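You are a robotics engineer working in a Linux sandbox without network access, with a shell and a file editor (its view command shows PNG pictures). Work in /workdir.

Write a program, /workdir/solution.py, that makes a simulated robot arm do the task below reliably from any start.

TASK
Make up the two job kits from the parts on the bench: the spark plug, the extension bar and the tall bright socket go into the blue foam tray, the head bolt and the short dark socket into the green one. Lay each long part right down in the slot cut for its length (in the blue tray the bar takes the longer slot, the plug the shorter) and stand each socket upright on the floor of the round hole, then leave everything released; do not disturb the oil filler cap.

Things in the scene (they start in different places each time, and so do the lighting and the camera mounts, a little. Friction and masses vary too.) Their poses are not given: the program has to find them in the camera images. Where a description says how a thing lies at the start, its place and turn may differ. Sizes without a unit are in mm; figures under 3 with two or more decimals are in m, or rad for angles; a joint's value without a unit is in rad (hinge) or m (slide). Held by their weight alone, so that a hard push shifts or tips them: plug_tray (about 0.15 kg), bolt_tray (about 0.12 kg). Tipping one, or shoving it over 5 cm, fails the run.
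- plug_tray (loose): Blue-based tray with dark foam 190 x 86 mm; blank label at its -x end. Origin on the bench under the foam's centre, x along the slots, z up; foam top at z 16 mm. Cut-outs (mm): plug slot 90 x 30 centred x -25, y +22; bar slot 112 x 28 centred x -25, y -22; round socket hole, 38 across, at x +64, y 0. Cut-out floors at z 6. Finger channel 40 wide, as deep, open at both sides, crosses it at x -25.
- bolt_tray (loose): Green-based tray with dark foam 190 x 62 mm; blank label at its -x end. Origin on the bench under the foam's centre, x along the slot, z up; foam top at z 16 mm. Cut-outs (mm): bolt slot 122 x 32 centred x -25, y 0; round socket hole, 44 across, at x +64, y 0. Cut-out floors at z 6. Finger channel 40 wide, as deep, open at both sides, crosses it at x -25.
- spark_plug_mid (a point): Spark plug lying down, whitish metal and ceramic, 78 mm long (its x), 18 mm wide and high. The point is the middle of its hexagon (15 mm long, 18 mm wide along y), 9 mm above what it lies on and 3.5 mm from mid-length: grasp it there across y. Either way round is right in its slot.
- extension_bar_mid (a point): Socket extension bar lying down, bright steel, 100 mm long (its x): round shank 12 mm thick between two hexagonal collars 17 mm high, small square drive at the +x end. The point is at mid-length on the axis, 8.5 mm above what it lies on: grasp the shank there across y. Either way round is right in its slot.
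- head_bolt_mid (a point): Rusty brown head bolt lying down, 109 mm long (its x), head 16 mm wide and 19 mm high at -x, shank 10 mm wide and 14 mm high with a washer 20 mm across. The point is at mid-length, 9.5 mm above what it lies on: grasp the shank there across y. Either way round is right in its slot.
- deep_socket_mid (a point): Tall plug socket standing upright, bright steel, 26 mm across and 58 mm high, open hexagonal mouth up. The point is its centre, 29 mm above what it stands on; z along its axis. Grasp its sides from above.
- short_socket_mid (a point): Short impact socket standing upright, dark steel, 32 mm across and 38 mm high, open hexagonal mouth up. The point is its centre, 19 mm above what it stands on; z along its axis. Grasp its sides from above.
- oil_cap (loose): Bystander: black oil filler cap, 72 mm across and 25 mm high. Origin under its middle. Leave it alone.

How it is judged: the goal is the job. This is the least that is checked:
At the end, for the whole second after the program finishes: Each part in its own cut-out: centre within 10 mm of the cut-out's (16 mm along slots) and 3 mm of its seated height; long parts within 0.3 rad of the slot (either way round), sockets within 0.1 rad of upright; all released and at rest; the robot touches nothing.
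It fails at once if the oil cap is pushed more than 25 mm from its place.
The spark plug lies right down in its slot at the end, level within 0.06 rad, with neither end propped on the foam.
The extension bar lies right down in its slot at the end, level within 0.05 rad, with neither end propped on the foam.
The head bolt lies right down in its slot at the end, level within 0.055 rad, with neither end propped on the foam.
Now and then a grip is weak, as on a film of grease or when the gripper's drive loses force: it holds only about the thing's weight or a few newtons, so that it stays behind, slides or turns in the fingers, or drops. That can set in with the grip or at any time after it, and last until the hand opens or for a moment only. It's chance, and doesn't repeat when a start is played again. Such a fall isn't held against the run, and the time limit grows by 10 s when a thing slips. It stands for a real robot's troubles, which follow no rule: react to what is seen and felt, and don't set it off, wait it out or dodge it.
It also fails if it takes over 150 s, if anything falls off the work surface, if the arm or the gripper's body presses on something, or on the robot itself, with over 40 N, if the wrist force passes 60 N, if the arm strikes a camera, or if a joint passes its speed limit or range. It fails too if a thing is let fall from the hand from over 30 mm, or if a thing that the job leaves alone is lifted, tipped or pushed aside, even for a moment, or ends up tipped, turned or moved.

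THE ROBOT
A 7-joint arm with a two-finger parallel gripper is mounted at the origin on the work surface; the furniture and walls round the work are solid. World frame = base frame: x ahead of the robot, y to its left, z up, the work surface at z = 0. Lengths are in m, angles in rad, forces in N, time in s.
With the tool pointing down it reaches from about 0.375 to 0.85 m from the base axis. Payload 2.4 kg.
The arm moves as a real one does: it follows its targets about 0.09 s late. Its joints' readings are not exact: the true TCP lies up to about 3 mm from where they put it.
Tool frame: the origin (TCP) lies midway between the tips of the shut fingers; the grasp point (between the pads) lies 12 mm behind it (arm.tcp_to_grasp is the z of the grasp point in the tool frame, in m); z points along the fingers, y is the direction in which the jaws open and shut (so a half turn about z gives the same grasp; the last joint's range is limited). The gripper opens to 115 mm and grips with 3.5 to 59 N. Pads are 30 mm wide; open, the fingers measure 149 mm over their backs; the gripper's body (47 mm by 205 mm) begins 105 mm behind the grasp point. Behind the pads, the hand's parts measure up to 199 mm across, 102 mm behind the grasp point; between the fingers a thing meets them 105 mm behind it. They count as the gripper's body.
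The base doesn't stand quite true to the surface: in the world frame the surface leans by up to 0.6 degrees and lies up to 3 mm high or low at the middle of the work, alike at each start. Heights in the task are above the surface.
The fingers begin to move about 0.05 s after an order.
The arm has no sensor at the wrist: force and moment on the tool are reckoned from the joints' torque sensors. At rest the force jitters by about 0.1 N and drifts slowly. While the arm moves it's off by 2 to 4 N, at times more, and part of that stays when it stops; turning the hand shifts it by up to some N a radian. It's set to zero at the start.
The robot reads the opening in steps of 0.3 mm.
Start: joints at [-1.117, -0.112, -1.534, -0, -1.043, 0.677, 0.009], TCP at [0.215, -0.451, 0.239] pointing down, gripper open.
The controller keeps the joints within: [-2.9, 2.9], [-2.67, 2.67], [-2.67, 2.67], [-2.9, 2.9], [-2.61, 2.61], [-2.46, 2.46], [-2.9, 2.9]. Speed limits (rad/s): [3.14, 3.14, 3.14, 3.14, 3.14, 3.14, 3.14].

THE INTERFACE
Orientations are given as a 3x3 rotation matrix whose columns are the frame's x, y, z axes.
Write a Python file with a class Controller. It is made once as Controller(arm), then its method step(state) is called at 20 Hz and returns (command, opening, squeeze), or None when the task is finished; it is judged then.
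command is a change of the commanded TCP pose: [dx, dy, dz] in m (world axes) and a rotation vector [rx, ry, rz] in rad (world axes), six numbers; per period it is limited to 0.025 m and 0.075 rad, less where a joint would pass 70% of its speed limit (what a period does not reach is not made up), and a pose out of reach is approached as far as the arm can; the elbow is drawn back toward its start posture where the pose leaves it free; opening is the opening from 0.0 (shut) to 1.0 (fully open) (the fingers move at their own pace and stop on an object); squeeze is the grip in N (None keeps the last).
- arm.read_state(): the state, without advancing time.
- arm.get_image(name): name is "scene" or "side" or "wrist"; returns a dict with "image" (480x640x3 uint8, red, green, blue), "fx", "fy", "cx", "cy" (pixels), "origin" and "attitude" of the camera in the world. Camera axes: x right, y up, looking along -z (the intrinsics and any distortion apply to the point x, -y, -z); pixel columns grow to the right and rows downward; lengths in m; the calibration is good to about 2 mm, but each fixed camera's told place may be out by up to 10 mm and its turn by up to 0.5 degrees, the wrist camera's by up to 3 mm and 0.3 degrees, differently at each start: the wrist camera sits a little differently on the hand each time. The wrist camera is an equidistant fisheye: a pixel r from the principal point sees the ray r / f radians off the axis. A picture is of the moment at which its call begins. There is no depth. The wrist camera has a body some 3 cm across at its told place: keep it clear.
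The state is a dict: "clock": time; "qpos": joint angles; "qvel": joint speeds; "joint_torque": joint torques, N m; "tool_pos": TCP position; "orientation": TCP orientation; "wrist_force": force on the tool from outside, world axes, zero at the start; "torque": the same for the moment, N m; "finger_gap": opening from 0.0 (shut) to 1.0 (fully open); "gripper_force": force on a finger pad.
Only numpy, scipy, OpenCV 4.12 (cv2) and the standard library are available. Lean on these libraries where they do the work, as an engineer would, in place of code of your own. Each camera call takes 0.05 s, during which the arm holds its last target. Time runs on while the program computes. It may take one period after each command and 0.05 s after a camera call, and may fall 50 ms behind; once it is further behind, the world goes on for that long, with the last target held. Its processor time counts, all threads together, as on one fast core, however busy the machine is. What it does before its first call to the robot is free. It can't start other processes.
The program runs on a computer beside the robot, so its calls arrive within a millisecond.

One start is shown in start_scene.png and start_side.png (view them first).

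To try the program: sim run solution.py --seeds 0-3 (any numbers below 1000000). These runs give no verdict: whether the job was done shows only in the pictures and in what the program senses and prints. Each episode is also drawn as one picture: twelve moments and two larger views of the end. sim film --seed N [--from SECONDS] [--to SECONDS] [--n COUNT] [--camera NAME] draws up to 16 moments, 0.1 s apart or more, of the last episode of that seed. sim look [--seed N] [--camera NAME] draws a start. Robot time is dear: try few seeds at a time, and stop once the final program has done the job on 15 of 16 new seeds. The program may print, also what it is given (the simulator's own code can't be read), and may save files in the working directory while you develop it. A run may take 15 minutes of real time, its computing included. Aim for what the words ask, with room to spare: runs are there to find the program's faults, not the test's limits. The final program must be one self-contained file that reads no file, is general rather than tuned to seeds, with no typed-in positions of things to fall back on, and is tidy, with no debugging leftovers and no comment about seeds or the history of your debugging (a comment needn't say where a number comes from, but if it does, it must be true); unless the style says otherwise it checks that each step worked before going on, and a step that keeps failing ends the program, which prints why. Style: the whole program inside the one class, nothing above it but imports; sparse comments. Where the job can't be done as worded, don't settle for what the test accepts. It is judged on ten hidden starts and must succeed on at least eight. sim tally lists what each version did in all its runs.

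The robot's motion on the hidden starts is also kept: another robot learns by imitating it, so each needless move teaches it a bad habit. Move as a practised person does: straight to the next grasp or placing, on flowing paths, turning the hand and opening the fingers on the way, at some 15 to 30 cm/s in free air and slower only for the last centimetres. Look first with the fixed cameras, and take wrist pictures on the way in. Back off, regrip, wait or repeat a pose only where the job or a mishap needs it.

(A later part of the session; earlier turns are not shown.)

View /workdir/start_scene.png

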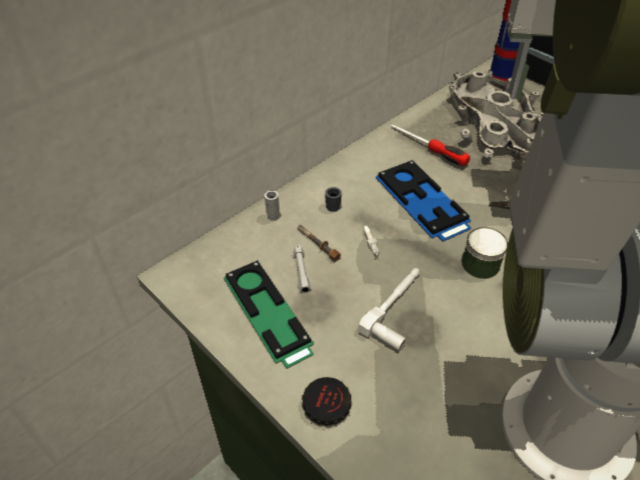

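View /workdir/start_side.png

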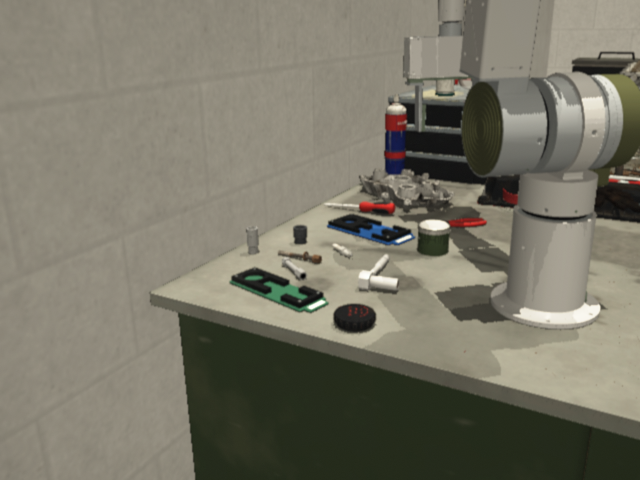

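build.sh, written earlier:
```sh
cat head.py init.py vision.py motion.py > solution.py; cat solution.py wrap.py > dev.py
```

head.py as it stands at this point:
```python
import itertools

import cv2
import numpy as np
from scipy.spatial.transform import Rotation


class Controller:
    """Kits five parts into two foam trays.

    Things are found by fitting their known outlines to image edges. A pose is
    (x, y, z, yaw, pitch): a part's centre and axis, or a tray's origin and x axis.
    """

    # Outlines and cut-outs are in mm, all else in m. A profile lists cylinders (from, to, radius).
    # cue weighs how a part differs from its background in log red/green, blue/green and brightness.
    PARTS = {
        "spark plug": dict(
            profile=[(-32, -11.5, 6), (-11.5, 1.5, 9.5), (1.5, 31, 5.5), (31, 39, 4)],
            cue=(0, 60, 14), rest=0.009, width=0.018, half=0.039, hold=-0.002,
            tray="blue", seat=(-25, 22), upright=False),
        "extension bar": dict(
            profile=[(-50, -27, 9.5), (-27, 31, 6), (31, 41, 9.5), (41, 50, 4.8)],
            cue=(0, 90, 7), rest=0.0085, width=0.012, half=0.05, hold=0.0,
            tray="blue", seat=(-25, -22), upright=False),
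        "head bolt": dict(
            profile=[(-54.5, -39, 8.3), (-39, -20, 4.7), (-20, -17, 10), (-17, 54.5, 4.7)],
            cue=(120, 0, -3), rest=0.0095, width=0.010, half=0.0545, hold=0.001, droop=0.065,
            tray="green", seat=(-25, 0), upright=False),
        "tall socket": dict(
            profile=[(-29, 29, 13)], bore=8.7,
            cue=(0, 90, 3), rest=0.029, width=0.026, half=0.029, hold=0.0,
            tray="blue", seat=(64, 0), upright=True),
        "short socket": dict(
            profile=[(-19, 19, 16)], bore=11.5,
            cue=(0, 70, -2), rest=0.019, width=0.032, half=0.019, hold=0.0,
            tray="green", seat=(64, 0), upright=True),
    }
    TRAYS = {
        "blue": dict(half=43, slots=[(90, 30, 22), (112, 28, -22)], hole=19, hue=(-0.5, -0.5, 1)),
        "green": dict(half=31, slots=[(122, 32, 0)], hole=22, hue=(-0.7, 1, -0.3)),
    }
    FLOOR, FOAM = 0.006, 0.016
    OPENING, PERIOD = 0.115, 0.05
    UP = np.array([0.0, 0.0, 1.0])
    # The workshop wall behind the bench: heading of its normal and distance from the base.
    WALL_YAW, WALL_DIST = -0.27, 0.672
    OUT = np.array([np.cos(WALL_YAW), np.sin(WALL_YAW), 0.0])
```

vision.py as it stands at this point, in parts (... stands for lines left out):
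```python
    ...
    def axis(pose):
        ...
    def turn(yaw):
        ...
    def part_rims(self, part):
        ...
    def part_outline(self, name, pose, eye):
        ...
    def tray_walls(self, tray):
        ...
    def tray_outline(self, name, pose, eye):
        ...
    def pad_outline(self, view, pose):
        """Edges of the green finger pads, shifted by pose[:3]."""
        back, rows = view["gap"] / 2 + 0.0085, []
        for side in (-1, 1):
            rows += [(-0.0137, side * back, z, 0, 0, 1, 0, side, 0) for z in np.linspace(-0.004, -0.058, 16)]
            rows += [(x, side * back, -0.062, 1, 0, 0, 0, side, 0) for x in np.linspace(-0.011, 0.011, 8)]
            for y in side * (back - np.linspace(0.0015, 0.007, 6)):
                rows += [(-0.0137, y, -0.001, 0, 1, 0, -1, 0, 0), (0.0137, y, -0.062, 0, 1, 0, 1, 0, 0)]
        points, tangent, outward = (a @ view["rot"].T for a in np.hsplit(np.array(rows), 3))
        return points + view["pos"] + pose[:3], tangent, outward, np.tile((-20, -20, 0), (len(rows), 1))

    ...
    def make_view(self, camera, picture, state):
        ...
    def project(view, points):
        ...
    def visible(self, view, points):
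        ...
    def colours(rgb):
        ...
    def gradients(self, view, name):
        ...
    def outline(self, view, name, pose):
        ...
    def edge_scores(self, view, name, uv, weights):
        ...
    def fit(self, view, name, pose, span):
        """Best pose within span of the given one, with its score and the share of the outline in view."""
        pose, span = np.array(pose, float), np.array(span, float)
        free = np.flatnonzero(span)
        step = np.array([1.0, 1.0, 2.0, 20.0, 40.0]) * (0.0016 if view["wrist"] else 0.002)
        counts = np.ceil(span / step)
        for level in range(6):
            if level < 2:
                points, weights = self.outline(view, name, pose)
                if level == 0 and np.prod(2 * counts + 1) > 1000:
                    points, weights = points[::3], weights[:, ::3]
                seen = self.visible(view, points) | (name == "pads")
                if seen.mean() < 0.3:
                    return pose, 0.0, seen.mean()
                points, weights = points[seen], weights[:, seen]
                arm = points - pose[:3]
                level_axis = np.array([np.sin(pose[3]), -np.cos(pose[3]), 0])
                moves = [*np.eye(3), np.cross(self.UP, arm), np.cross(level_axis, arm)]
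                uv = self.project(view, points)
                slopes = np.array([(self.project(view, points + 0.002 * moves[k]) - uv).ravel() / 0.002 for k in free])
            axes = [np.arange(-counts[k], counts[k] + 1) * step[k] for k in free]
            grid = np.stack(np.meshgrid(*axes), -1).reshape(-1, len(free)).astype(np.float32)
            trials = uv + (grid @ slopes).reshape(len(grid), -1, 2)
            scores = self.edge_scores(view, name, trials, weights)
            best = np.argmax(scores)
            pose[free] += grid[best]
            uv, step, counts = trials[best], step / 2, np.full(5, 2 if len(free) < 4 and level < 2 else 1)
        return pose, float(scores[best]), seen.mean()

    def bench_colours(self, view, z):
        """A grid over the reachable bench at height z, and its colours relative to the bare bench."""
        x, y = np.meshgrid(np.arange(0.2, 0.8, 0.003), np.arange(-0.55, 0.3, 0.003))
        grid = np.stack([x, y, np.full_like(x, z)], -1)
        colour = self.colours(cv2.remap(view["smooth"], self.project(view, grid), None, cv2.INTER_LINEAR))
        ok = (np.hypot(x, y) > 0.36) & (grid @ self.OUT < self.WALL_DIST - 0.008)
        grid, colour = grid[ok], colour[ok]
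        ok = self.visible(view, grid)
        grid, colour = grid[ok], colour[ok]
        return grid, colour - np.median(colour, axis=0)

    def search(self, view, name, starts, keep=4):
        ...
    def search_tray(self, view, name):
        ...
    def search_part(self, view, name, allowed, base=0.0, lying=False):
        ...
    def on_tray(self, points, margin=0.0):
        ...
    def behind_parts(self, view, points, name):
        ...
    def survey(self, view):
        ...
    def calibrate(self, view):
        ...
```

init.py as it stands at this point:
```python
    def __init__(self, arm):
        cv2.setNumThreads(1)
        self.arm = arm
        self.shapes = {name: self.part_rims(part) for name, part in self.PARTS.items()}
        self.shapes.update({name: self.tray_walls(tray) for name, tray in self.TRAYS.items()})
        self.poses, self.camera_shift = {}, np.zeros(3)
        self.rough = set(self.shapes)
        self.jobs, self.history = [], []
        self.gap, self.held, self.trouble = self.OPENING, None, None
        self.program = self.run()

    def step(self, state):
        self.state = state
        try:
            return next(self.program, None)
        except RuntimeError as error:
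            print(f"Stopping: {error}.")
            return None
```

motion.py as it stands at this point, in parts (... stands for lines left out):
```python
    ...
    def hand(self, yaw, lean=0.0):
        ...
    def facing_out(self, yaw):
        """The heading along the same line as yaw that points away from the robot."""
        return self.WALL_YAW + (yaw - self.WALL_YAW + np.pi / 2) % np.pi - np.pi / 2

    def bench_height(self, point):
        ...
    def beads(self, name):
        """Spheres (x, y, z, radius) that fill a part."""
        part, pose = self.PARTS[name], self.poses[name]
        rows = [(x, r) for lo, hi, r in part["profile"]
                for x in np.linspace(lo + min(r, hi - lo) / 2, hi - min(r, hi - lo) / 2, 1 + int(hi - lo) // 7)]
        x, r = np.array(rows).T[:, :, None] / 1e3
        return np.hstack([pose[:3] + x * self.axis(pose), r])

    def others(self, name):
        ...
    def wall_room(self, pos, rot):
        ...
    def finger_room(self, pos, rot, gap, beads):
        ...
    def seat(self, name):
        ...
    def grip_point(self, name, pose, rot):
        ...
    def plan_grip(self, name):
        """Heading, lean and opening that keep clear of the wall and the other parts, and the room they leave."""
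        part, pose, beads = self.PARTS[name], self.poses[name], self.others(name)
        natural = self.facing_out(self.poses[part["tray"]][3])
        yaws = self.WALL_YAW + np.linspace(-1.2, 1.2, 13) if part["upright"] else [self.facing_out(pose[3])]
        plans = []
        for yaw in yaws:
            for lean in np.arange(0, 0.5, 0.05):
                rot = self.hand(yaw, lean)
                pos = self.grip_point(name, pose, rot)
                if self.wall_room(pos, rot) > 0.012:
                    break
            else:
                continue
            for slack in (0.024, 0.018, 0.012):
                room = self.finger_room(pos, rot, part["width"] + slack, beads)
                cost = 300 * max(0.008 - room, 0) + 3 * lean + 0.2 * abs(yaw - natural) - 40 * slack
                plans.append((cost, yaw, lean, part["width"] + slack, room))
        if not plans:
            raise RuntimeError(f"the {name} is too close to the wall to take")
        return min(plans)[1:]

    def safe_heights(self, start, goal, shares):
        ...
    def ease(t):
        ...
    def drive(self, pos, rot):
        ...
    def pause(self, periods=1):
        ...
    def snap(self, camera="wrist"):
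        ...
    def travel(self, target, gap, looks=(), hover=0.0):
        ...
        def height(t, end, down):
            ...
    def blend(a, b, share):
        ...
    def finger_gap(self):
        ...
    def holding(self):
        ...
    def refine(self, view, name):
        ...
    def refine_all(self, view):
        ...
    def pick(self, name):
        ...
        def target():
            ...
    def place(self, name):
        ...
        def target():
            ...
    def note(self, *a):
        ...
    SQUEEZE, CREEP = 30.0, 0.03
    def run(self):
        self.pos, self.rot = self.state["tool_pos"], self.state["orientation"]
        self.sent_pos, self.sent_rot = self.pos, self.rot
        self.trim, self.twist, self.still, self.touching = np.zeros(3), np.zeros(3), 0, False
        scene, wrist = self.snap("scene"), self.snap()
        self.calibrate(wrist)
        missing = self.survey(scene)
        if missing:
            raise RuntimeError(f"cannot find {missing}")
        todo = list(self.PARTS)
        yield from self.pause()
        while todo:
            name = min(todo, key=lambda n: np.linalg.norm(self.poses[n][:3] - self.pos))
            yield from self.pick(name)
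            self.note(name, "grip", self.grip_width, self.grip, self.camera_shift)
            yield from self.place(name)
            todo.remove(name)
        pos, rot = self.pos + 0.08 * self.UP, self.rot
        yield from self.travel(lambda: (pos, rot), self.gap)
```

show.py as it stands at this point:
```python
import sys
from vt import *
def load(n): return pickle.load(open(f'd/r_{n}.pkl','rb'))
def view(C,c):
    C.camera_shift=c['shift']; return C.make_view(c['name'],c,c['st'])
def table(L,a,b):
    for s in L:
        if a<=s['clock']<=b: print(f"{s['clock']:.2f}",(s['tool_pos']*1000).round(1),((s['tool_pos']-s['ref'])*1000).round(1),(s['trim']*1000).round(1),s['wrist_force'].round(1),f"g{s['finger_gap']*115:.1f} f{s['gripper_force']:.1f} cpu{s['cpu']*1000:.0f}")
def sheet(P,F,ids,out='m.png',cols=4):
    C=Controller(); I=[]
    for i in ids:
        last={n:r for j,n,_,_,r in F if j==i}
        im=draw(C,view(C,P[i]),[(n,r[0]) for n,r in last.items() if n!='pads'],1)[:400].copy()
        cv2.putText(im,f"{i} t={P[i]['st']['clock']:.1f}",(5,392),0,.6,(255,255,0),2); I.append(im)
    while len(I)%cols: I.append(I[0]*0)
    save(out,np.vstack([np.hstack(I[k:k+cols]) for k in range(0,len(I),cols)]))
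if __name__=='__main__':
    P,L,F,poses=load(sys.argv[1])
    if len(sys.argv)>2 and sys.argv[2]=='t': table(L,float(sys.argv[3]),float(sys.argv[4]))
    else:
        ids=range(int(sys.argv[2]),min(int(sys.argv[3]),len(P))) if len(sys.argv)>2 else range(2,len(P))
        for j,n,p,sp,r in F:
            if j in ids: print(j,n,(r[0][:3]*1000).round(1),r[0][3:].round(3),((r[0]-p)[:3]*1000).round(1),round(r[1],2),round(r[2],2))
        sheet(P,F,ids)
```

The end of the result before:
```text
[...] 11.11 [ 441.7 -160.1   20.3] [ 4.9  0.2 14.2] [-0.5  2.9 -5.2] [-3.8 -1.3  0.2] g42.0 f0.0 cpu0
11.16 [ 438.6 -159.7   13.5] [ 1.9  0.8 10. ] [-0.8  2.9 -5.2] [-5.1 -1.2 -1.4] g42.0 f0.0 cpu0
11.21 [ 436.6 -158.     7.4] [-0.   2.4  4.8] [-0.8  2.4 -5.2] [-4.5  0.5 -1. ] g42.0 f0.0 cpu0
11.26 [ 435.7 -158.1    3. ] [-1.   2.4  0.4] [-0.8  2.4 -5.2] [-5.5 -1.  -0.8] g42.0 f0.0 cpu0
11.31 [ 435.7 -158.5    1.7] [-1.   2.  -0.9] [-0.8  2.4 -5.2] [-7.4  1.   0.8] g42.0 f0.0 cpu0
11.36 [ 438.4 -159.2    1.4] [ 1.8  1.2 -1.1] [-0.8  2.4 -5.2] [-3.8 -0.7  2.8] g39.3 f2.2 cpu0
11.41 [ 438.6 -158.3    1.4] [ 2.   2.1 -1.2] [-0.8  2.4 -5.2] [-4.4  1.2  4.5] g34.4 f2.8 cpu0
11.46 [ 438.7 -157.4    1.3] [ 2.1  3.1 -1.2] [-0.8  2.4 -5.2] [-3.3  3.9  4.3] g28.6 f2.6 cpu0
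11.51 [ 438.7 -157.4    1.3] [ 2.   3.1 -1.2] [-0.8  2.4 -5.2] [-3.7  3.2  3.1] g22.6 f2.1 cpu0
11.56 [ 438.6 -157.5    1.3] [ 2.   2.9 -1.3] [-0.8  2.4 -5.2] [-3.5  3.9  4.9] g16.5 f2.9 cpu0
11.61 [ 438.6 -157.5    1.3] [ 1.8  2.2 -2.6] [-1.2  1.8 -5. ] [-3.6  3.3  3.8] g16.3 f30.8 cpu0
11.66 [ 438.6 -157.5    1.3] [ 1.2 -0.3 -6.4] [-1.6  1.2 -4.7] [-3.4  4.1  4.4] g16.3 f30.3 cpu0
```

```bash
cd /workdir; python3 - <<'E'
s=open('head.py').read()
s=s.replace("    OPENING, PERIOD = 0.115, 0.05\n","""    OPENING, SQUEEZE, PERIOD = 0.115, 35.0, 0.05
    SPEED, TURN_RATE, RAMP = 0.27, 0.9, 0.5
    TRIES = 6
    START = np.array([0.215, -0.451, 0.239])
""")
s=s.replace("hold=-0.002","hold=-0.001")
open('head.py','w').write(s)
s=open('vision.py').read()
s=s.replace("moves = [*np.eye(3), np.cross(self.UP, arm), np.cross(level_axis, arm)]","moves = [*frame.T, np.cross(self.UP, arm), np.cross(-frame[:, 1], arm)]")
s=s.replace("                level_axis = np.array([np.sin(pose[3]), -np.cos(pose[3]), 0])\n","")
s=s.replace("        free = np.flatnonzero(span)\n","        free, frame, change = np.flatnonzero(span), self.turn(pose[3]), np.zeros(5)\n")
s=s.replace("            pose[free] += grid[best]\n","            change[free] = grid[best]\n            pose += np.r_[frame @ change[:3], change[3:]]\n")
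s=s.replace('''"""Best pose within span of the given one, with its score and the share of the outline in view."""''','''"""Best pose within span (along, across, up, yaw, pitch), its score and the share of it in view."""''')
# the pad tips are what touches the bench
s=s.replace("np.linspace(-0.004, -0.058, 16)","np.linspace(-0.005, -0.059, 16)").replace("side * back, -0.062","side * back, -0.063").replace("(-0.0137, y, -0.001,","(-0.0137, y, -0.002,").replace("(0.0137, y, -0.062","(0.0137, y, -0.063")
s=s.replace("grid = np.stack([x, y, np.full_like(x, z)], -1)","grid = np.stack([x, y, np.full_like(x, z)], -1)")
s=s.replace("ok = (np.hypot(x, y) > 0.36) &","ok = (np.hypot(x, y) > 0.35) &")
open('vision.py','w').write(s)
E
cat > init.py <<'E'
    def __init__(self, arm):
        cv2.setNumThreads(1)
        self.arm = arm
        self.shapes = {name: self.part_rims(part) for name, part in self.PARTS.items()}
        self.shapes.update({name: self.tray_walls(tray) for name, tray in self.TRAYS.items()})
        self.poses, self.rough, self.jobs = {}, set(self.shapes), []
        self.camera_shift = np.zeros(3)
        self.state = self.pos = self.rot = None
        self.velocity, self.gap = np.zeros(3), self.OPENING
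        self.held = self.grip_width = self.grip_centre = self.grip_angle = None
        self.program = self.run()

    def step(self, state):
        self.state = state
        try:
            return next(self.program, None)
        except RuntimeError as error:
            print(f"Stopping: {error}.")
            return None

E
cat > motion.py <<'E'
    def refine(self, view, name, reach=0.008):
        """Updates a known pose from a wrist picture. Returns whether the thing was seen there."""
        pose = self.poses[name].copy()
        reach = 0.02 if name in self.rough else reach
        if name in self.TRAYS:
            pose, score, seen = self.fit(view, name, pose, (reach, reach, 0, 0.03, 0))
            if seen > 0.6 and np.linalg.norm((pose[:3] - view["pos"])[:2]) < 0.2:
                pose, score, seen = self.fit(view, name, pose, (0.002, 0.002, 0.004, 0.02, 0))
        else:
            pose, score, seen = self.fit(view, name, self.settle(name, pose), (reach, reach, 0, 0.09 * self.lying(pose), 0))
        if score < 0.33 or seen < (0.6 if name in self.TRAYS else 0.45):
            return False
        self.poses[name] = pose
        self.rough.discard(name)
        return True

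    def refine_all(self, view):
        """Queues one fit per period, so that the arm keeps moving."""
        self.jobs += [lambda name=name: self.refine(view, name) for name in self.poses]

    def check_grip(self, view):
        """Measures how the held part sits between the pads."""
        yaw, lean = self.hand_angles(view["rot"])
        pose = np.r_[view["pos"] + view["rot"] @ self.grip_centre, yaw, self.grip_angle + lean]
        if np.cos(pose[4]) < -0.1:
            pose[3:] = yaw + np.pi, np.pi - pose[4]
        best, score, _ = self.fit(view, self.held, pose, (0.008, 0.001, 0, 0, 0))
        moved, moved_score, _ = self.fit(view, self.held, pose, (0.01, 0, 0.018, 0, 0.25))
        if moved_score > score + 0.1:
            best, score = moved, moved_score
        if score > 0.3:
            self.set_grip(best, view["pos"], view["rot"])

    def locate(self, view, name, around, radius):
        """Best pose for a part that has gone astray, whichever way up, and its score."""
        part = self.PARTS[name]

        def allowed(points):
            return (np.linalg.norm((points - around)[:, :2], axis=1) < radius) & ~self.behind_parts(view, points, name)

        best = None, 0.0
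        for lying, base in itertools.product({True, not part["upright"]}, (0, 0.012)):
            for pose, _ in self.search_part(view, name, allowed, self.bench_height(around) + base, lying):
                for _ in range(2):
                    pose, score, seen = self.fit(view, name, self.settle(name, pose), (0.006, 0.006, 0, 0.08 * lying, 0))
                if seen > 0.5 and score > best[1] and allowed(pose[None, :3])[0]:
                    best = pose, score
        return best

    # ---------------------------------------------------------------- geometry

    @staticmethod
    def wrap(angle, period=2 * np.pi):
        return (angle + period / 2) % period - period / 2

    @staticmethod
    def lying(pose):
        return abs(pose[4]) < 0.8

    @staticmethod
    def hand(yaw, lean=0.0):
        """Hand pointing down with its camera toward yaw, its top leaning back from there by lean."""
        return Rotation.from_euler("yz", [np.pi - lean, yaw]).as_matrix()

    def hand_angles(self, rot):
        yaw = np.arctan2(-rot[0, 1], rot[1, 1])
        return self.WALL_YAW + self.wrap(yaw - self.WALL_YAW), np.arctan2(-rot[2, 0], -rot[2, 2])

    def facing_out(self, yaw):
        """The heading along the same line as yaw that points away from the robot."""
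        return self.WALL_YAW + self.wrap(yaw - self.WALL_YAW, np.pi)

    def pitch_toward(self, pose, yaw):
        x, _, z = self.axis(pose) @ self.turn(yaw)
        return np.arctan2(z, x)

    def set_grip(self, pose, pos, rot):
        """Notes the held part's centre in the tool frame and its angle about the jaws' axis."""
        yaw, lean = self.hand_angles(rot)
        self.grip_centre = (pose[:3] - pos) @ rot * (1, 0, 1)
        self.grip_angle = self.pitch_toward(pose, yaw) - lean

    def bench_height(self, points):
        a, b = self.poses["blue"][:3], self.poses["green"][:3]
        return a[2] + (b[2] - a[2]) * ((points - a)[..., :2] @ (b - a)[:2]) / np.sum((b - a)[:2] ** 2)

    def terrain(self, points):
        """Height of the bench, tray floor or foam under the points."""
        height = self.bench_height(points)
        for name, tray in self.TRAYS.items():
            pose = self.poses[name]
            x, y, _ = 1e3 * ((points - pose[:3]) @ self.turn(pose[3])).T
            cut = (abs(x + 25) < 20) | (np.hypot(x - 64, y) < tray["hole"]) | (x < -95) | (abs(y) > tray["half"])
            for length, width, middle in tray["slots"]:
                cut |= (abs(x + 25) < length / 2) & (abs(y - middle) < width / 2)
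            inside = (abs(x + 8) < 106) & (abs(y) < tray["half"] + 3)
            height = np.where(inside, pose[2] + np.where(cut, self.FLOOR, self.FOAM), height)
        return height

    def rest_height(self, name, lying):
        part = self.PARTS[name]
        return part["width"] / 2 if lying and part["upright"] else part["rest"]

    def settle(self, name, pose):
        """The pose with the height and pitch at which the part rests on what is under it."""
        part, pose = self.PARTS[name], pose.copy()
        rest = self.rest_height(name, self.lying(pose))
        if not self.lying(pose):
            pose[2] = self.terrain(pose[None, :3])[0] + rest
            return pose
        x = np.linspace(-1, 1, 21) * (part["half"] - 0.001)
        under = self.terrain(pose[:3] + x[:, None] * self.turn(pose[3])[:, 0]) + rest
        slopes = np.linspace(-0.4, 0.4, 41)
        heights = np.max(under - slopes[:, None] * x, axis=1)
        best = np.argmin(heights + 0.002 * abs(slopes))
        pose[2], pose[4] = heights[best], np.arctan(slopes[best])
        return pose

    def beads(self, name, centre, axis):
        """Spheres (x, y, z, radius) that fill a part."""
        rows = [(x, r) for lo, hi, r in self.PARTS[name]["profile"]
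                for x in np.linspace(lo + min(r, hi - lo) / 2, hi - min(r, hi - lo) / 2, 1 + int(hi - lo) // 7)]
        x, r = np.array(rows).T[:, :, None] / 1e3
        return np.hstack([centre + x * axis, r])

    def obstacles(self, apart_from):
        return np.vstack([self.beads(name, self.poses[name][:3], self.axis(self.poses[name]))
                          for name in self.PARTS if name != apart_from])

    def wall_room(self, pos, rot):
        """Distance to the wall from the fingers, the gripper's body, the camera and the wrist."""
        balls = [(x * 0.024, y * 0.103, z, 0) for x in (-1, 1) for y in (-1, 1) for z in (-0.115, -0.19)]
        balls += [(x * 0.015, y * 0.045, 0, 0) for x in (-1, 1) for y in (-1, 1)]
        balls = np.array(balls + [(-0.066, 0, -0.193, 0.026), (0, 0, -0.3, 0.06), (0, 0, -0.43, 0.09)])
        return self.WALL_DIST - np.max((pos + balls[:, :3] @ rot.T) @ self.OUT + balls[:, 3])

    def hand_room(self, pos, rot, gap, beads):
        """Least distance from the fingers and the gripper's body to the beads."""
        x, y, z = ((beads[:, :3] - pos) @ rot).T
        back = gap / 2 + 0.016 + 0.14 * np.maximum(-z, 0)
        fingers = np.maximum([abs(x) - 0.015, np.maximum(gap / 2 - abs(y), abs(y) - back), z], 0)
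        body = np.maximum([abs(x) - 0.024, abs(y) - 0.103, z + 0.113], 0)
        return np.min(np.linalg.norm([fingers, body], axis=1) - beads[:, 3])

    def tip_room(self, pos, rot, width, gap):
        """Height of the fingertips above what is under them as they close from gap to width."""
        tips = np.array([(x, side * y, 0) for x in (-0.016, 0, 0.016) for side in (-1, 1)
                         for y in np.linspace(width / 2, gap / 2 + 0.017, 5)])
        tips = pos + tips @ rot.T
        return np.min(tips[:, 2] - self.terrain(tips))

    def seat(self, name):
        part = self.PARTS[name]
        tray = self.poses[part["tray"]]
        offset = (part["seat"][0] / 1e3, part["seat"][1] / 1e3, self.FLOOR + part["rest"])
        return np.r_[tray[:3] + self.turn(tray[3]) @ offset, tray[3], np.pi / 2 * part["upright"]]

    def seated(self, name):
        """Whether the part, as last seen, lies within the walls of its cut-out."""
        part, pose, seat = self.PARTS[name], self.poses[name], self.seat(name)
        along, across, _ = (pose[:3] - seat[:3]) @ self.turn(seat[3])
        if part["upright"]:
            return not self.lying(pose) and np.hypot(along, across) < 0.006
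        return abs(along) < 0.006 and abs(across) + 0.8 * part["half"] * abs(np.sin(pose[3] - seat[3])) < 0.006

    def level_lean(self, name, angle):
        """The lean at which a part held at this angle is upright or level, as its cut-out needs."""
        return self.wrap(np.pi / 2 - angle) if self.PARTS[name]["upright"] else self.wrap(-angle, np.pi)

    def placing_yaw(self, name, lean, prefer):
        """The heading nearest to prefer at which the hand clears the wall over the cut-out, if any."""
        seat = self.seat(name)
        if not self.PARTS[name]["upright"]:
            return self.facing_out(seat[3])
        yaws = np.r_[prefer, self.WALL_YAW + np.linspace(-2.2, 2.2, 23)]
        yaws = yaws[np.argsort(abs(yaws - prefer))]
        return next((yaw for yaw in yaws if self.wall_room(seat[:3], self.hand(yaw, lean)) > 0.02), None)

    def grip_options(self, name):
        """Grips worth trying, as (cost, heading, lean, shift along the part)."""
        part, pose = self.PARTS[name], self.poses[name]
        leans = np.arange(0, 0.51, 0.05)
        if not self.lying(pose):
            return [(3 * lean + 0.3 * abs(turn), self.WALL_YAW + turn, lean, 0)
                    for turn in np.linspace(-1.2, 1.2, 9) for lean in leans]
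        yaw = self.facing_out(pose[3])
        pitch = self.wrap(self.pitch_toward(pose, yaw), np.pi)
        shifts = (0, -0.004, 0.004, -0.008, 0.008, -0.012, 0.012)
        plain = [(3 * lean + 60 * abs(shift), yaw, pitch + lean, shift) for lean in leans for shift in shifts]
        if not part["upright"]:
            return plain
        # A fallen socket is taken from the side of its mouth, so that a quarter turn stands it up.
        headings = [(self.WALL_YAW + self.wrap(pose[3] + flip - self.WALL_YAW), sign) for flip, sign in ((0, -1), (np.pi, 1))]
        tilted = [(abs(lean - 0.75) + 0.3 * abs(yaw - self.WALL_YAW), yaw, sign * lean, 0)
                  for yaw, sign in headings for lean in (0.65, 0.75, 0.85) if abs(yaw - self.WALL_YAW) < 2.2]
        return tilted + [(cost + 3, *rest) for cost, *rest in plain]

    def plan_grip(self, name):
        """Cheapest grip that clears the wall, the foam and the other parts."""
        part, pose, beads = self.PARTS[name], self.poses[name], self.obstacles(name)
        best = None
        for cost, yaw, lean, shift in sorted(self.grip_options(name)):
            if best and cost > best["cost"]:
                break
            rot = self.hand(yaw, lean)
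            if self.lying(pose):
                centre, depth = (part["hold"] + shift) * self.axis(pose), self.rest_height(name, True)
                clear = 0.004
            else:
                centre, depth, clear = np.zeros(3), part["rest"], 0.015
            offset = centre + rot[:, 2] * (depth - clear - 0.015 * abs(np.sin(lean))) / np.cos(lean)
            if self.wall_room(pose[:3] + offset, rot) < 0.01:
                continue
            upright = self.level_lean(name, self.pitch_toward(pose, yaw) - lean)
            if abs(upright) < 1 and self.placing_yaw(name, upright, yaw) is None:
                continue
            for slack in (0.024, 0.017, 0.01):
                gap = part["width"] + slack
                lift = max(0.003 - self.tip_room(pose[:3] + offset, rot, part["width"], gap), 0)
                room = self.hand_room(pose[:3] + offset + lift * self.UP, rot, gap, beads)
                total = cost + 400 * max(0.007 - room, 0) + 500 * lift + 40 * (0.024 - slack)
                if not best or total < best["cost"]:
                    best = dict(cost=total, yaw=yaw, lean=lean, gap=gap, room=room,
                                offset=(offset + lift * self.UP) @ self.turn(yaw))
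        if not best:
            raise RuntimeError(f"the {name} is too close to the wall to take")
        return best

    def free_spot(self, name):
        """The nearest clear place on the bench between the trays."""
        blue, green = self.poses["blue"][:3], self.poses["green"][:3]
        spots = np.array([blue + share * (green - blue) + out * self.OUT
                          for share in np.linspace(0.25, 0.75, 11) for out in (0, 0.02, 0.04)])
        room = np.linalg.norm(spots[:, None, :2] - self.obstacles(name)[:, :2], axis=2).min(axis=1)
        cost = 0.2 * np.linalg.norm(spots - self.pos, axis=1) - np.minimum(room, 0.1) + self.on_tray(spots, 0.08)
        return spots[np.argmin(cost)]

    def safe_heights(self, path, rots):
        """Lowest TCP heights along a path at which the hand and its load pass over everything."""
        reach, below = 0.05, 0.003 + 0.015 * max(abs(rot[2, 0]) for rot in rots)
        if self.held:
            axis = np.array([-np.cos(self.grip_angle), 0, -np.sin(self.grip_angle)])
            load = self.beads(self.held, self.grip_centre, axis)
            reach = max(reach, self.PARTS[self.held]["half"] + 0.008)
            below = max(below, *(np.max(0.6 * load[:, 3] - load[:, :3] @ rot[2]) + 0.003 for rot in rots))
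        beads = self.obstacles(self.held)
        near = np.linalg.norm(path[:, None, :2] - beads[:, :2], axis=2) < reach + beads[:, 3]
        tops = np.max(np.where(near, beads[:, 2] + 0.7 * beads[:, 3], -1), axis=1)
        ground = self.bench_height(path) + self.FOAM * self.on_tray(path, reach)
        return np.maximum(tops, ground) + below + 0.008

    # ------------------------------------------------------------------ motion

    def duration(self, distance, speed):
        steady = abs(distance) / speed
        return max(steady + self.RAMP if steady > self.RAMP else 2 * np.sqrt(steady * self.RAMP), 0.2)

    def ease(self, t, duration):
        """Share of a move done at time t, with cosine ramps up to a steady speed and down again."""
        ramp = min(self.RAMP, duration / 2)

        def run_up(t):
            u = np.clip(t, 0, ramp)
            return u / 2 - ramp / (2 * np.pi) * np.sin(np.pi * u / ramp) + np.maximum(t - ramp, 0)

        return (run_up(t) - run_up(t - duration + ramp)) / (duration - ramp)

    def blend(self, a, b, share):
        a, b = np.array(self.hand_angles(a)), np.array(self.hand_angles(b))
        return self.hand(*(a + share * (b - a)))

    def drive(self, pos, rot):
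        """Commands one period's move toward a pose, never into the wall."""
        move = pos - self.OUT * max(0.005 - self.wall_room(pos, rot), 0) - self.pos
        spin = Rotation.from_matrix(rot @ self.rot.T).as_rotvec()
        move *= min(1, 0.0245 / (np.linalg.norm(move) + 1e-9))
        spin *= min(1, 0.073 / (np.linalg.norm(spin) + 1e-9))
        self.pos, self.velocity = self.pos + move, move / self.PERIOD
        self.rot = Rotation.from_rotvec(spin).as_matrix() @ self.rot
        yield np.r_[move, spin], self.gap / self.OPENING, self.SQUEEZE
        if self.jobs:
            self.jobs.pop(0)()

    def pause(self, periods=1):
        for _ in range(periods):
            yield from self.drive(self.pos, self.rot)

    def brake(self):
        while np.linalg.norm(self.velocity) > 0.02:
            yield from self.drive(self.pos + 0.65 * self.PERIOD * self.velocity, self.rot)

    def snap(self, camera="wrist"):
        state = self.arm.read_state()
        return self.make_view(camera, self.arm.get_image(camera), state)

    def finger_gap(self):
        return self.state["finger_gap"] * self.OPENING

    def plan_arch(self, goal, goal_rot, slow, headroom):
        """Timing of a rise, a crossing and a descent that overlap as far as the things on the way allow.

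        Returns progress(t), which gives the share of the crossing and the height above a goal,
        and the times at which the crossing and the whole move end.
        """
        start, shares = self.pos, np.linspace(0, 1, 41)
        length = np.linalg.norm((goal - start)[:2])
        angle = np.linalg.norm(np.subtract(self.hand_angles(goal_rot), self.hand_angles(self.rot)))
        floor = self.safe_heights(start + shares[:, None] * (goal - start), [self.blend(self.rot, goal_rot, s) for s in (0, 0.5, 1)])
        sweep = length + 0.05 * angle
        top = max((floor.max() + 0.004) * (sweep > 0.002), start[2], goal[2] + headroom)
        rise = self.duration(top - start[2], self.SPEED)
        over = max(self.duration(length, self.SPEED), self.duration(angle, self.TURN_RATE))
        fall = max(self.duration(top - goal[2] - slow, 0.8 * self.SPEED), over * (top - goal[2] > 0.15))
        creep = 0.3 + slow / 0.035

        def height(t, down, end):
            return (start[2] + (top - start[2]) * self.ease(t, rise) + (end + slow - top) * self.ease(t - down, fall)
                    - slow * self.ease(t - down - fall + 0.3, creep))

        t = np.linspace(0, over, 60)
        share = self.ease(t, over)
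        needed = np.interp(share, shares, floor)
        out = next((d for d in np.arange(0, rise, 0.05) if np.all(
            (height(t + d, 99, top) >= needed) | (share * sweep < 0.002))), rise)
        # The descent keeps its headroom until the crossing is all but done.
        needed = np.maximum(needed, goal[2] + headroom * np.clip((over + 0.2 - t) / 0.4, 0, 1) * 0.8)
        down = next((d for d in np.arange(out, out + over, 0.05) if np.all(
            (height(t + out, d, goal[2]) >= np.minimum(needed, height(t + out, 99, top)) - 1e-4))), out + over)
        if slow:
            down = max(down, out + over + 0.25 - fall)
        end = max(rise, out + over, (down + fall - 0.3 + creep) * (top > goal[2]))
        return (lambda t, z: (self.ease(t - out, over), height(t, down, z))), out + over, end

    def travel(self, target, gap, looks=(), slow=0.0, headroom=0.0):
        """Flows to target(), which pictures on the way may correct, going gently for the last slow metres.

        looks lists (seconds before the crossing ends, handler for a wrist picture).
        Returns "lost" if the load leaves the fingers, "touched" on contact from below, else None.
        """
        start, start_rot, looks = self.pos, self.rot, list(looks)
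        goal, goal_rot = aim, aim_rot = target()
        progress, crossed, end = self.plan_arch(goal, goal_rot, slow, headroom)
        t, forces = 0.0, []
        while t < end + (0.15 if self.held else 0):
            # A picture holds the arm for a period, which the steps on either side make up.
            shoot = bool(looks) and t >= crossed - looks[0][0]
            t += self.PERIOD * (1.5 if shoot else 1)
            new, new_rot = target()
            aim, aim_rot = aim + 0.5 * (new - aim), self.blend(aim_rot, new_rot, 0.5)
            goal, goal_rot = goal + 0.6 * (aim - goal), self.blend(goal_rot, aim_rot, 0.6)
            share, z = progress(t, goal[2])
            if share > 0.15:
                self.gap = gap
            yield from self.drive(np.r_[(start + share * (goal - start))[:2], z], self.blend(start_rot, goal_rot, share))
            if self.held and self.finger_gap() < self.grip_width - 0.005:
                return "lost"
            forces.append(self.state["wrist_force"][2])
            gentle = t > crossed + 0.2 and self.velocity[2] > -0.05
            if slow and t > crossed - 0.3 and forces[-1] - np.median(forces[-7:]) > (3 if gentle else 8):
                yield from self.drive(np.r_[self.pos[:2], self.state["tool_pos"][2] + 0.001], self.rot)
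                return "touched"
            if shoot:
                looks.pop(0)[1](self.snap())
                t += self.PERIOD / 2
        return None

    # -------------------------------------------------------------------- task

    def close_fingers(self):
        """Returns whether the fingers stopped on something with a firm grip."""
        self.gap, stopped = 0.0, 0
        for period in range(30):
            before = self.finger_gap()
            yield from self.pause()
            stopped = stopped + 1 if period > 2 and abs(before - self.finger_gap()) < 0.0005 else 0
            if self.state["gripper_force"] > 0.6 * self.SQUEEZE and period > 1:
                return True
            if stopped > 2:
                break
        return False

    def open_fingers(self, gap):
        self.gap, self.held = gap, None
        for _ in range(20):
            yield from self.pause()
            if self.finger_gap() > gap - 0.004:
                return
        raise RuntimeError("the fingers do not open")

    def pick(self, name):
        """Returns what went wrong, or None with the part in hand."""
        part, plan, seen = self.PARTS[name], self.plan_grip(name), []
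        first_yaw = self.poses[name][3]

        def target():
            pose = self.poses[name]
            yaw = plan["yaw"] + pose[3] - first_yaw
            return pose[:3] + self.turn(yaw) @ plan["offset"], self.hand(yaw, plan["lean"])

        def look(view):
            seen.append(self.refine(view, name, 0.011))
            if not seen[0]:
                raise LookupError

        looks = [(0.75, self.refine_all)] * bool(self.rough) + [(0.15, look)]
        try:
            touched = yield from self.travel(target, plan["gap"], looks, slow=0.007, headroom=0.04)
        except LookupError:
            return "was not where it was expected"
        if touched and self.state["tool_pos"][2] > target()[0][2] + 0.004:
            return "could not be reached"
        firm = yield from self.close_fingers()
        if not firm and abs(self.finger_gap() - part["width"]) < 0.005:
            yield from self.open_fingers(part["width"] + 0.009)
            firm = yield from self.close_fingers()
        if not firm or not -0.004 < self.finger_gap() - part["width"] < 0.012:
            yield from self.open_fingers(max(plan["gap"], self.finger_gap() + 0.006))
            return "was not gripped"
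        self.held, self.grip_width = name, min(self.finger_gap(), part["width"])
        self.set_grip(self.poses[name], self.state["tool_pos"], self.state["orientation"])
        return None

    def held_pose(self):
        yaw, lean = self.hand_angles(self.state["orientation"])
        centre = self.state["tool_pos"] + self.state["orientation"] @ self.grip_centre
        pitch = self.grip_angle + lean
        if self.PARTS[self.held]["upright"] and np.sin(pitch) > 0.7:
            return np.r_[centre, 0, np.pi / 2]
        return np.r_[centre, yaw + np.pi * (np.cos(pitch) < 0), 0]

    def put_down(self, target, look):
        """Carries the load to target() and lets go once it is down. Returns what went wrong, if anything."""
        name = self.held
        for attempt in range(3):
            result = yield from self.travel(target, 0.0, [(0.15, look)], slow=0.013, headroom=0.028)
            self.poses[name] = self.held_pose()
            if result == "lost":
                self.held = None
                return "slipped from the fingers"
            if self.state["tool_pos"][2] < target()[0][2] + 0.0065:
                break
        yield from self.open_fingers(self.finger_gap() + 0.011)
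        return None

    def place(self, name):
        """Returns what went wrong, or None with the part seen in its cut-out."""
        part = self.PARTS[name]
        lean = self.level_lean(name, self.grip_angle)
        if abs(lean) > 1:
            return (yield from self.turn_round(name))
        yaw = self.placing_yaw(name, lean, np.clip(self.hand_angles(self.rot)[0], self.WALL_YAW - 0.6, self.WALL_YAW + 0.6))
        if yaw is None:
            raise RuntimeError(f"the wall leaves no room to place the {name}")

        def target():
            seat = self.seat(name)
            rot = self.hand(yaw if part["upright"] else self.facing_out(seat[3]), self.level_lean(name, self.grip_angle))
            offset = rot @ self.grip_centre
            if not part["upright"]:
                # The fingers have as little play in their channel as the part has in its slot.
                offset[:2] *= 1 - min(0.4, 0.003 / (np.linalg.norm(offset[:2]) + 1e-9))
            return seat[:3] - offset - 0.0015 * self.UP, rot

        def look(view):
            self.refine(view, part["tray"])
            self.jobs.append(lambda: self.check_grip(view))

        problem = yield from self.put_down(target, look)
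        if problem:
            return problem
        view = self.snap()
        self.refine(view, part["tray"], 0.004)
        if not (self.refine(view, name) and self.seated(name)):
            return "did not go down into its cut-out"
        return None

    def turn_round(self, name):
        """Lays a fallen socket in the open, its mouth along the bench, where it can be stood up."""
        spot = self.free_spot(name)
        spot[2] = self.bench_height(spot) + self.rest_height(name, True) - 0.0015
        side = 1 if self.hand_angles(self.rot)[0] > self.WALL_YAW else -1
        rot = self.hand(self.WALL_YAW + side * np.pi / 2, self.wrap(-self.grip_angle, np.pi))
        problem = yield from self.put_down(lambda: (spot - rot @ self.grip_centre, rot), lambda view: None)
        return problem or "had to be turned round"

    def find_again(self, name):
        """Rises over where the part was last known, and finds it at rest. Checks what it may have hit."""
        yield from self.brake()
        around = self.poses[name][:3].copy()
        middle = (self.poses["blue"][:3] + self.poses["green"][:3]) / 2
        for spot, height, radius in ((around, 0.085, 0.13), (middle, 0.17, 0.4)):
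            rot = self.hand(np.clip(self.hand_angles(self.rot)[0], self.WALL_YAW - 0.6, self.WALL_YAW + 0.6))
            pos = np.r_[spot[:2] - 0.025 * self.OUT[:2], max(height, self.pos[2])]
            pos -= self.OUT * max(0.015 - self.wall_room(pos, rot), 0)
            yield from self.travel(lambda: (pos, rot), 0.08)
            yield from self.pause(2)
            for _ in range(6):
                view = self.snap()
                for tray in self.TRAYS:
                    self.refine(view, tray, 0.015)
                pose, score = self.locate(view, name, around, radius)
                if score < 0.4:
                    break
                self.poses[name] = pose
                yield from self.pause()
                view = self.snap()
                if self.refine(view, name) and np.linalg.norm((self.poses[name] - pose)[:2]) < 0.002:
                    for other in self.PARTS.keys() - {name}:
                        self.refine(view, other, 0.015)
                    return
        raise RuntimeError(f"the {name} cannot be found again")

    def next_part(self, todo):
        """Long parts first, so that each tray is seen from close by before a socket hides it; then the nearest."""
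        todo = sorted(todo, key=lambda n: (self.PARTS[n]["upright"], np.linalg.norm(self.poses[n][:3] - self.pos)))
        return next((name for name in todo if self.plan_grip(name)["room"] > 0.003), todo[0])

    def run(self):
        # Commands count from the nominal start pose, not from the reading of it.
        self.pos, self.rot = self.START, self.hand(self.hand_angles(self.state["orientation"])[0])
        scene = self.snap("scene")
        self.calibrate(self.snap())
        missing = self.survey(scene)
        if missing:
            raise RuntimeError(f"cannot find {missing}")
        todo, tries = list(self.PARTS), dict.fromkeys(self.PARTS, 0)
        while todo:
            name = self.next_part(todo)
            problem = (yield from self.pick(name)) or (yield from self.place(name))
            if not problem:
                todo.remove(name)
                continue
            print(f"The {name} {problem}.")
            tries[name] += 1
            if tries[name] == self.TRIES:
                raise RuntimeError(f"the {name} failed {self.TRIES} times")
            yield from self.find_again(name)
            todo = [name for name in self.PARTS if not self.seated(name)]
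        pos, rot = np.r_[self.pos[:2], max(self.pos[2], 0.09)], self.rot
        yield from self.travel(lambda: (pos, rot), self.gap)
        print("Both kits are made up.")
E
cat > wrap.py <<'E'


import pickle, os, time
Base = Controller
class Controller(Base):
    def __init__(s, arm):
        Base.__init__(s, arm); s.log=[]; s.pics=[]; s.fits=[]; s.info=[]; s.fmax=0
    def make_view(s, camera, picture, state):
        v=Base.make_view(s, camera, picture, state); v['id']=len(s.pics)
        s.pics.append(dict(picture,name=camera,st=state,shift=s.camera_shift.copy(),poses=dict(s.poses),held=s.held)); return v
    def fit(s, view, name, pose, span):
        r=Base.fit(s,view,name,pose,span); s.fits.append((view['id'],name,np.array(pose),span,r)); return r
    def travel(s,target,*a,**k):
        r=yield from Base.travel(s,target,*a,**k)
        e=(s.state['tool_pos']-target()[0])@s.turn(s.hand_angles(s.rot)[0])*1000
        if s.held or r: s.info.append(f"{s.state['clock']:.1f} {s.held} {r} err {e.round(1)} lean {s.hand_angles(s.rot)[1]:.2f}")
        return r
    def seated(s,name):
        r=Base.seated(s,name); seat=s.seat(name)
        e=(s.poses[name][:3]-seat[:3])@s.turn(seat[3])*1000
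        if np.hypot(*e[:2])<30: s.info[-1]+=f" | seated {r} {e[:2].round(1)} sc {s.fits[-1][4][1]:.2f}"
        return r
    def find_again(s,name):
        s.info.append(f"{s.state['clock']:.1f} FIND {name} from {s.poses[name].round(3)}")
        yield from Base.find_again(s,name)
        s.info.append(f"{s.state['clock']:.1f} found {s.poses[name].round(3)}")
    def step(s, st):
        t=time.process_time()
        try: r=Base.step(s,st)
        except Exception:
            import traceback; print(traceback.format_exc()); r=None
        s.log.append(dict(st,ref=s.pos.copy(),trim=np.zeros(3),cpu=time.process_time()-t,held=s.held,cmd=r))
        if r is None:
            s.snap(); s.snap('scene')
            n=f'/workdir/d/r_{len(os.listdir("/workdir/d"))}_{os.getpid()}.pkl'
            weak=[round(l['clock'],2) for l in s.log if l['held'] and l['gripper_force']<20]
            print('\n'.join(s.info)); print(n[11:],'shift',(s.camera_shift*1e3).round(1),'z',[round(s.poses[t][2]*1e3,1) for t in s.TRAYS if t in s.poses],'weak',weak[:1],len(weak))
            pickle.dump((s.pics,s.log,s.fits,s.poses),open(n,'wb'))
        return r
E
sed -i "s#def load(n): return pickle.load(open(f'd/r_{n}.pkl','rb'))#import glob\ndef load(n): return pickle.load(open(glob.glob(f'd/r_{n}_*.pkl')[0],'rb'))#" show.py
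sh build.sh; sim run dev.py --seeds 0-1
```

```text
seed 0: ran (97.57 s, 5.17 s of it while the program computed)
  peaks (forces smoothed over 0.04 s; joint_speed as a share of its limit): {'wrist_N': 38.01, 'joint_speed': 0.7}
  printed:
    The tall socket did not go down into its cut-out.
    The extension bar was not gripped.
    The tall socket could not be reached.
    The extension bar was not gripped.
    The tall socket was not where it was expected.
    The extension bar was not gripped.
    The extension bar was not gripped.
    The tall socket was not where it was expected.
    The spark plug could not be reached.
    The tall socket did not go down into its cut-out.
    The spark plug did not go down into its cut-out.
    The spark plug was not gripped.
    The spark plug could not be reached.
    The spark plug was not gripped.
    The spark plug could not be reached.
    Stopping: the spark plug failed 6 times.
    5.3 extension bar touched err [0.4 0.6 0.9] lean 0.00 | seated True [0.1 0.9] sc 0.59
    9.8 head bolt touched err [ 1.2 -0.4  2.8] lean 0.00 | seated True [ 0.5 -0.5] sc 0.92
    14.3 spark plug touched err [1.1 0.3 1.6] lean 0.00 | seated True [1.5 0.4] sc 0.66
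    19.5 short socket touched err [ 1.8 -1.2  2.3] lean 0.30 | seated True [ 1.8 -1.2] sc 0.63
    24.0 tall socket touched err [ 5.3 -0.5 13.3] lean -0.13
    24.7 tall socket touched err [-3.5 -0.  11.5] lean -0.14
    25.6 tall socket touched err [-7.  -0.8  9.2] lean -0.14 | seated False [-16.   -6.6] sc 0.36
    25.7 FIND tall socket from [0.544 0.026 0.037 0.    1.571]
    27.3 found [0.567 0.021 0.031 3.965 0.   ] | seated False [7.1 2.1] sc 0.77 | seated False [ 8.6 -8.9] sc 0.77 | seated True [ 0.5 -0.5] sc 0.77 | seated False [21.4 15.6] sc 0.77 | seated True [ 1.8 -1.2] sc 0.77
    29.7 FIND extension bar from [ 0.465  0.067  0.026 -0.707  0.   ]
    31.0 found [0.465 0.067 0.017 5.542 0.   ] | seated True [5.4 1. ] sc 0.73 | seated True [4.3 2.1] sc 0.73 | seated True [ 0.5 -0.5] sc 0.73 | seated False [13.7  8.9] sc 0.73 | seated True [ 1.8 -1.2] sc 0.73
    33.5 None touched err [13.2  6.8 40.9] lean 0.75
    33.5 FIND tall socket from [0.553 0.012 0.032 3.938 0.   ]
    35.9 found [0.568 0.024 0.032 4.001 0.   ] | seated True [3.7 0.8] sc 0.72 | seated False [ -9.8 -14.4] sc 0.72 | seated True [ 0.5 -0.5] sc 0.72 | seated False [20.6 18.2] sc 0.72 | seated True [ 1.8 -1.2] sc 0.72
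    39.1 FIND extension bar from [ 0.45   0.063  0.025  5.6   -0.159]
    40.4 found [0.462 0.063 0.017 5.588 0.   ] | seated True [5.6 0.9] sc 0.66 | seated True [4.8 3.1] sc 0.66 | seated True [ 0.5 -0.5] sc 0.66 | seated False [8.6 8.2] sc 0.66 | seated True [ 1.8 -1.2] sc 0.66
    42.7 FIND tall socket from [0.55  0.023 0.032 3.851 0.   ]
    45.0 found [0.565 0.024 0.032 4.023 0.   ] | seated True [5.5 0.2] sc 0.78 | seated False [-11.1 -12.8] sc 0.78 | seated True [ 0.5 -0.5] sc 0.78 | seated False [19.5 18.3] sc 0.78 | seated True [ 1.8 -1.2] sc 0.78
    47.8 FIND extension bar from [ 0.444  0.059  0.024  5.613 -0.139]
    49.2 found [0.467 0.022 0.027 2.51  0.   ] | seated True [5.4 0.6] sc 0.70 | seated True [ 0.5 -0.5] sc 0.70 | seated False [8.9 8.7] sc 0.70 | seated True [ 1.8 -1.2] sc 0.70
    50.4 None touched err [-2.3 -1.1  1.5] lean -0.00
    51.4 FIND extension bar from [0.472 0.018 0.027 2.431 0.   ]
    52.6 found [0.453 0.046 0.018 5.581 0.   ] | seated True [5.8 0.7] sc 0.79 | seated True [5.5 4.3] sc 0.79 | seated True [ 0.5 -0.5] sc 0.79 | seated False [5.9 7.9] sc 0.79 | seated True [ 1.8 -1.2] sc 0.79
    54.9 FIND tall socket from [0.537 0.008 0.032 3.884 0.   ]
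    57.3 found [0.554 0.007 0.032 4.033 0.   ] | seated False [ 6.8 15.2] sc 0.61 | seated True [5.2 3.9] sc 0.61 | seated True [ 0.5 -0.5] sc 0.61 | seated False [19.1 18. ] sc 0.61 | seated True [ 1.8 -1.2] sc 0.61
    59.5 None touched err [-3.4 -1.9  4.1] lean -0.00
    59.5 FIND spark plug from [ 0.489  0.086  0.024 -0.846 -0.139]
    60.8 found [ 0.481  0.069  0.022  2.291 -0.139] | seated False [12.7 -4. ] sc 0.59 | seated True [5.5 4.3] sc 0.59 | seated True [ 0.5 -0.5] sc 0.59 | seated False [14.5 14.6] sc 0.59 | seated True [ 1.8 -1.2] sc 0.59
    66.9 tall socket touched err [-0.6 -0.6 27.6] lean -1.02
    67.1 tall socket touched err [-0.4 -1.4 44. ] lean -1.04
    68.2 tall socket None err [-0.4  7.2 -0.8] lean -1.08
    68.4 FIND tall socket from [ 0.526 -0.002  0.036  0.     1.571]
    71.5 found [ 0.48   0.049  0.03   2.577 -0.273] | seated False [11.7 -4. ] sc 0.59 | seated True [5.2 4.1] sc 0.59 | seated True [ 0.5 -0.5] sc 0.59 | seated True [ 1.8 -1.2] sc 0.59
    74.0 None touched err [-2.4 -1.9  2.1] lean 0.30
    75.8 spark plug touched err [-2.   1.1 15.6] lean 0.45
    76.5 spark plug touched err [-1.4  1.7 13.3] lean 0.45
    77.1 spark plug touched err [-1.4  3.  13.8] lean 0.45 | seated False [-7.5  2.5] sc 0.49
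    77.3 FIND spark plug from [0.48  0.077 0.016 2.383 0.   ]
    79.1 found [0.45  0.081 0.028 3.682 0.   ] | seated True [5.6 3.9] sc 0.58 | seated True [ 0.5 -0.5] sc 0.58 | seated True [ 1.8 -1.2] sc 0.58
    82.9 FIND spark plug from [0.44  0.085 0.028 3.615 0.   ]
    84.6 found [0.484 0.073 0.016 5.527 0.   ] | seated False [-6.1  1.1] sc 0.63 | seated True [ 5.8 -3.3] sc 0.63 | seated True [ 0.5 -0.5] sc 0.63 | seated True [ 1.8 -1.2] sc 0.63
    86.9 None touched err [-3.6 -2.2  5.9] lean -0.00
    86.9 FIND spark plug from [0.484 0.074 0.016 5.523 0.   ]
    88.3 found [0.446 0.077 0.028 0.544 0.   ] | seated True [ 5.5 -2.9] sc 0.60 | seated True [ 0.5 -0.5] sc 0.60 | seated True [ 1.8 -1.2] sc 0.60
    92.1 FIND spark plug from [0.437 0.079 0.028 0.564 0.   ]
    93.8 found [0.484 0.073 0.016 5.527 0.   ] | seated False [-6.1  1. ] sc 0.62 | seated True [ 5.9 -3.2] sc 0.62 | seated True [ 0.5 -0.5] sc 0.62 | seated True [ 1.8 -1.2] sc 0.62
    96.1 None touched err [-3.6 -2.2  5.9] lean -0.00
    r_4_1389.pkl shift [-1.3  1.6  1.1] z [np.float64(1.1), np.float64(-0.8)] weak [] 0
seed 1: ran (30.07 s, 1.72 s of it while the program computed)
  peaks (forces smoothed over 0.04 s; joint_speed as a share of its limit): {'wrist_N': 9.7, 'joint_speed': 0.38}
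  printed:
    The spark plug was not gripped.
    The spark plug was not gripped.
    The spark plug was not gripped.
    The spark plug was not gripped.
    The spark plug was not gripped.
    The spark plug was not gripped.
    Stopping: the spark plug failed 6 times.
    3.6 FIND spark plug from [ 0.488 -0.343  0.008  2.626  0.   ]
    4.8 found [ 0.481 -0.339  0.024  5.895  0.   ]
    6.9 FIND spark plug from [ 0.483 -0.34   0.024  5.901  0.   ]
    8.0 found [ 0.387 -0.302  0.024  5.998  0.   ] | seated False [-16.5  16.4] sc 0.69
    10.4 FIND spark plug from [ 0.387 -0.299  0.025  5.913  0.   ]
    11.6 found [ 0.315 -0.312  0.013  4.29   0.   ]
    15.4 FIND spark plug from [ 0.318 -0.306  0.013  4.17   0.   ]
    17.5 found [ 0.327 -0.326  0.012  1.315  0.   ]
    22.1 FIND spark plug from [ 0.328 -0.324  0.013  1.184  0.   ]
    24.3 found [ 0.331 -0.317  0.013  4.3    0.   ]
    r_3_1390.pkl shift [-0.5 -1.3  1. ] z [np.float64(-2.9), np.float64(0.0)] weak [] 0
seed 0 drawn, picture: /workdir/pics/film_5_0.png
seed 1 drawn, picture: /workdir/pics/film_5_1.png
2 run
```

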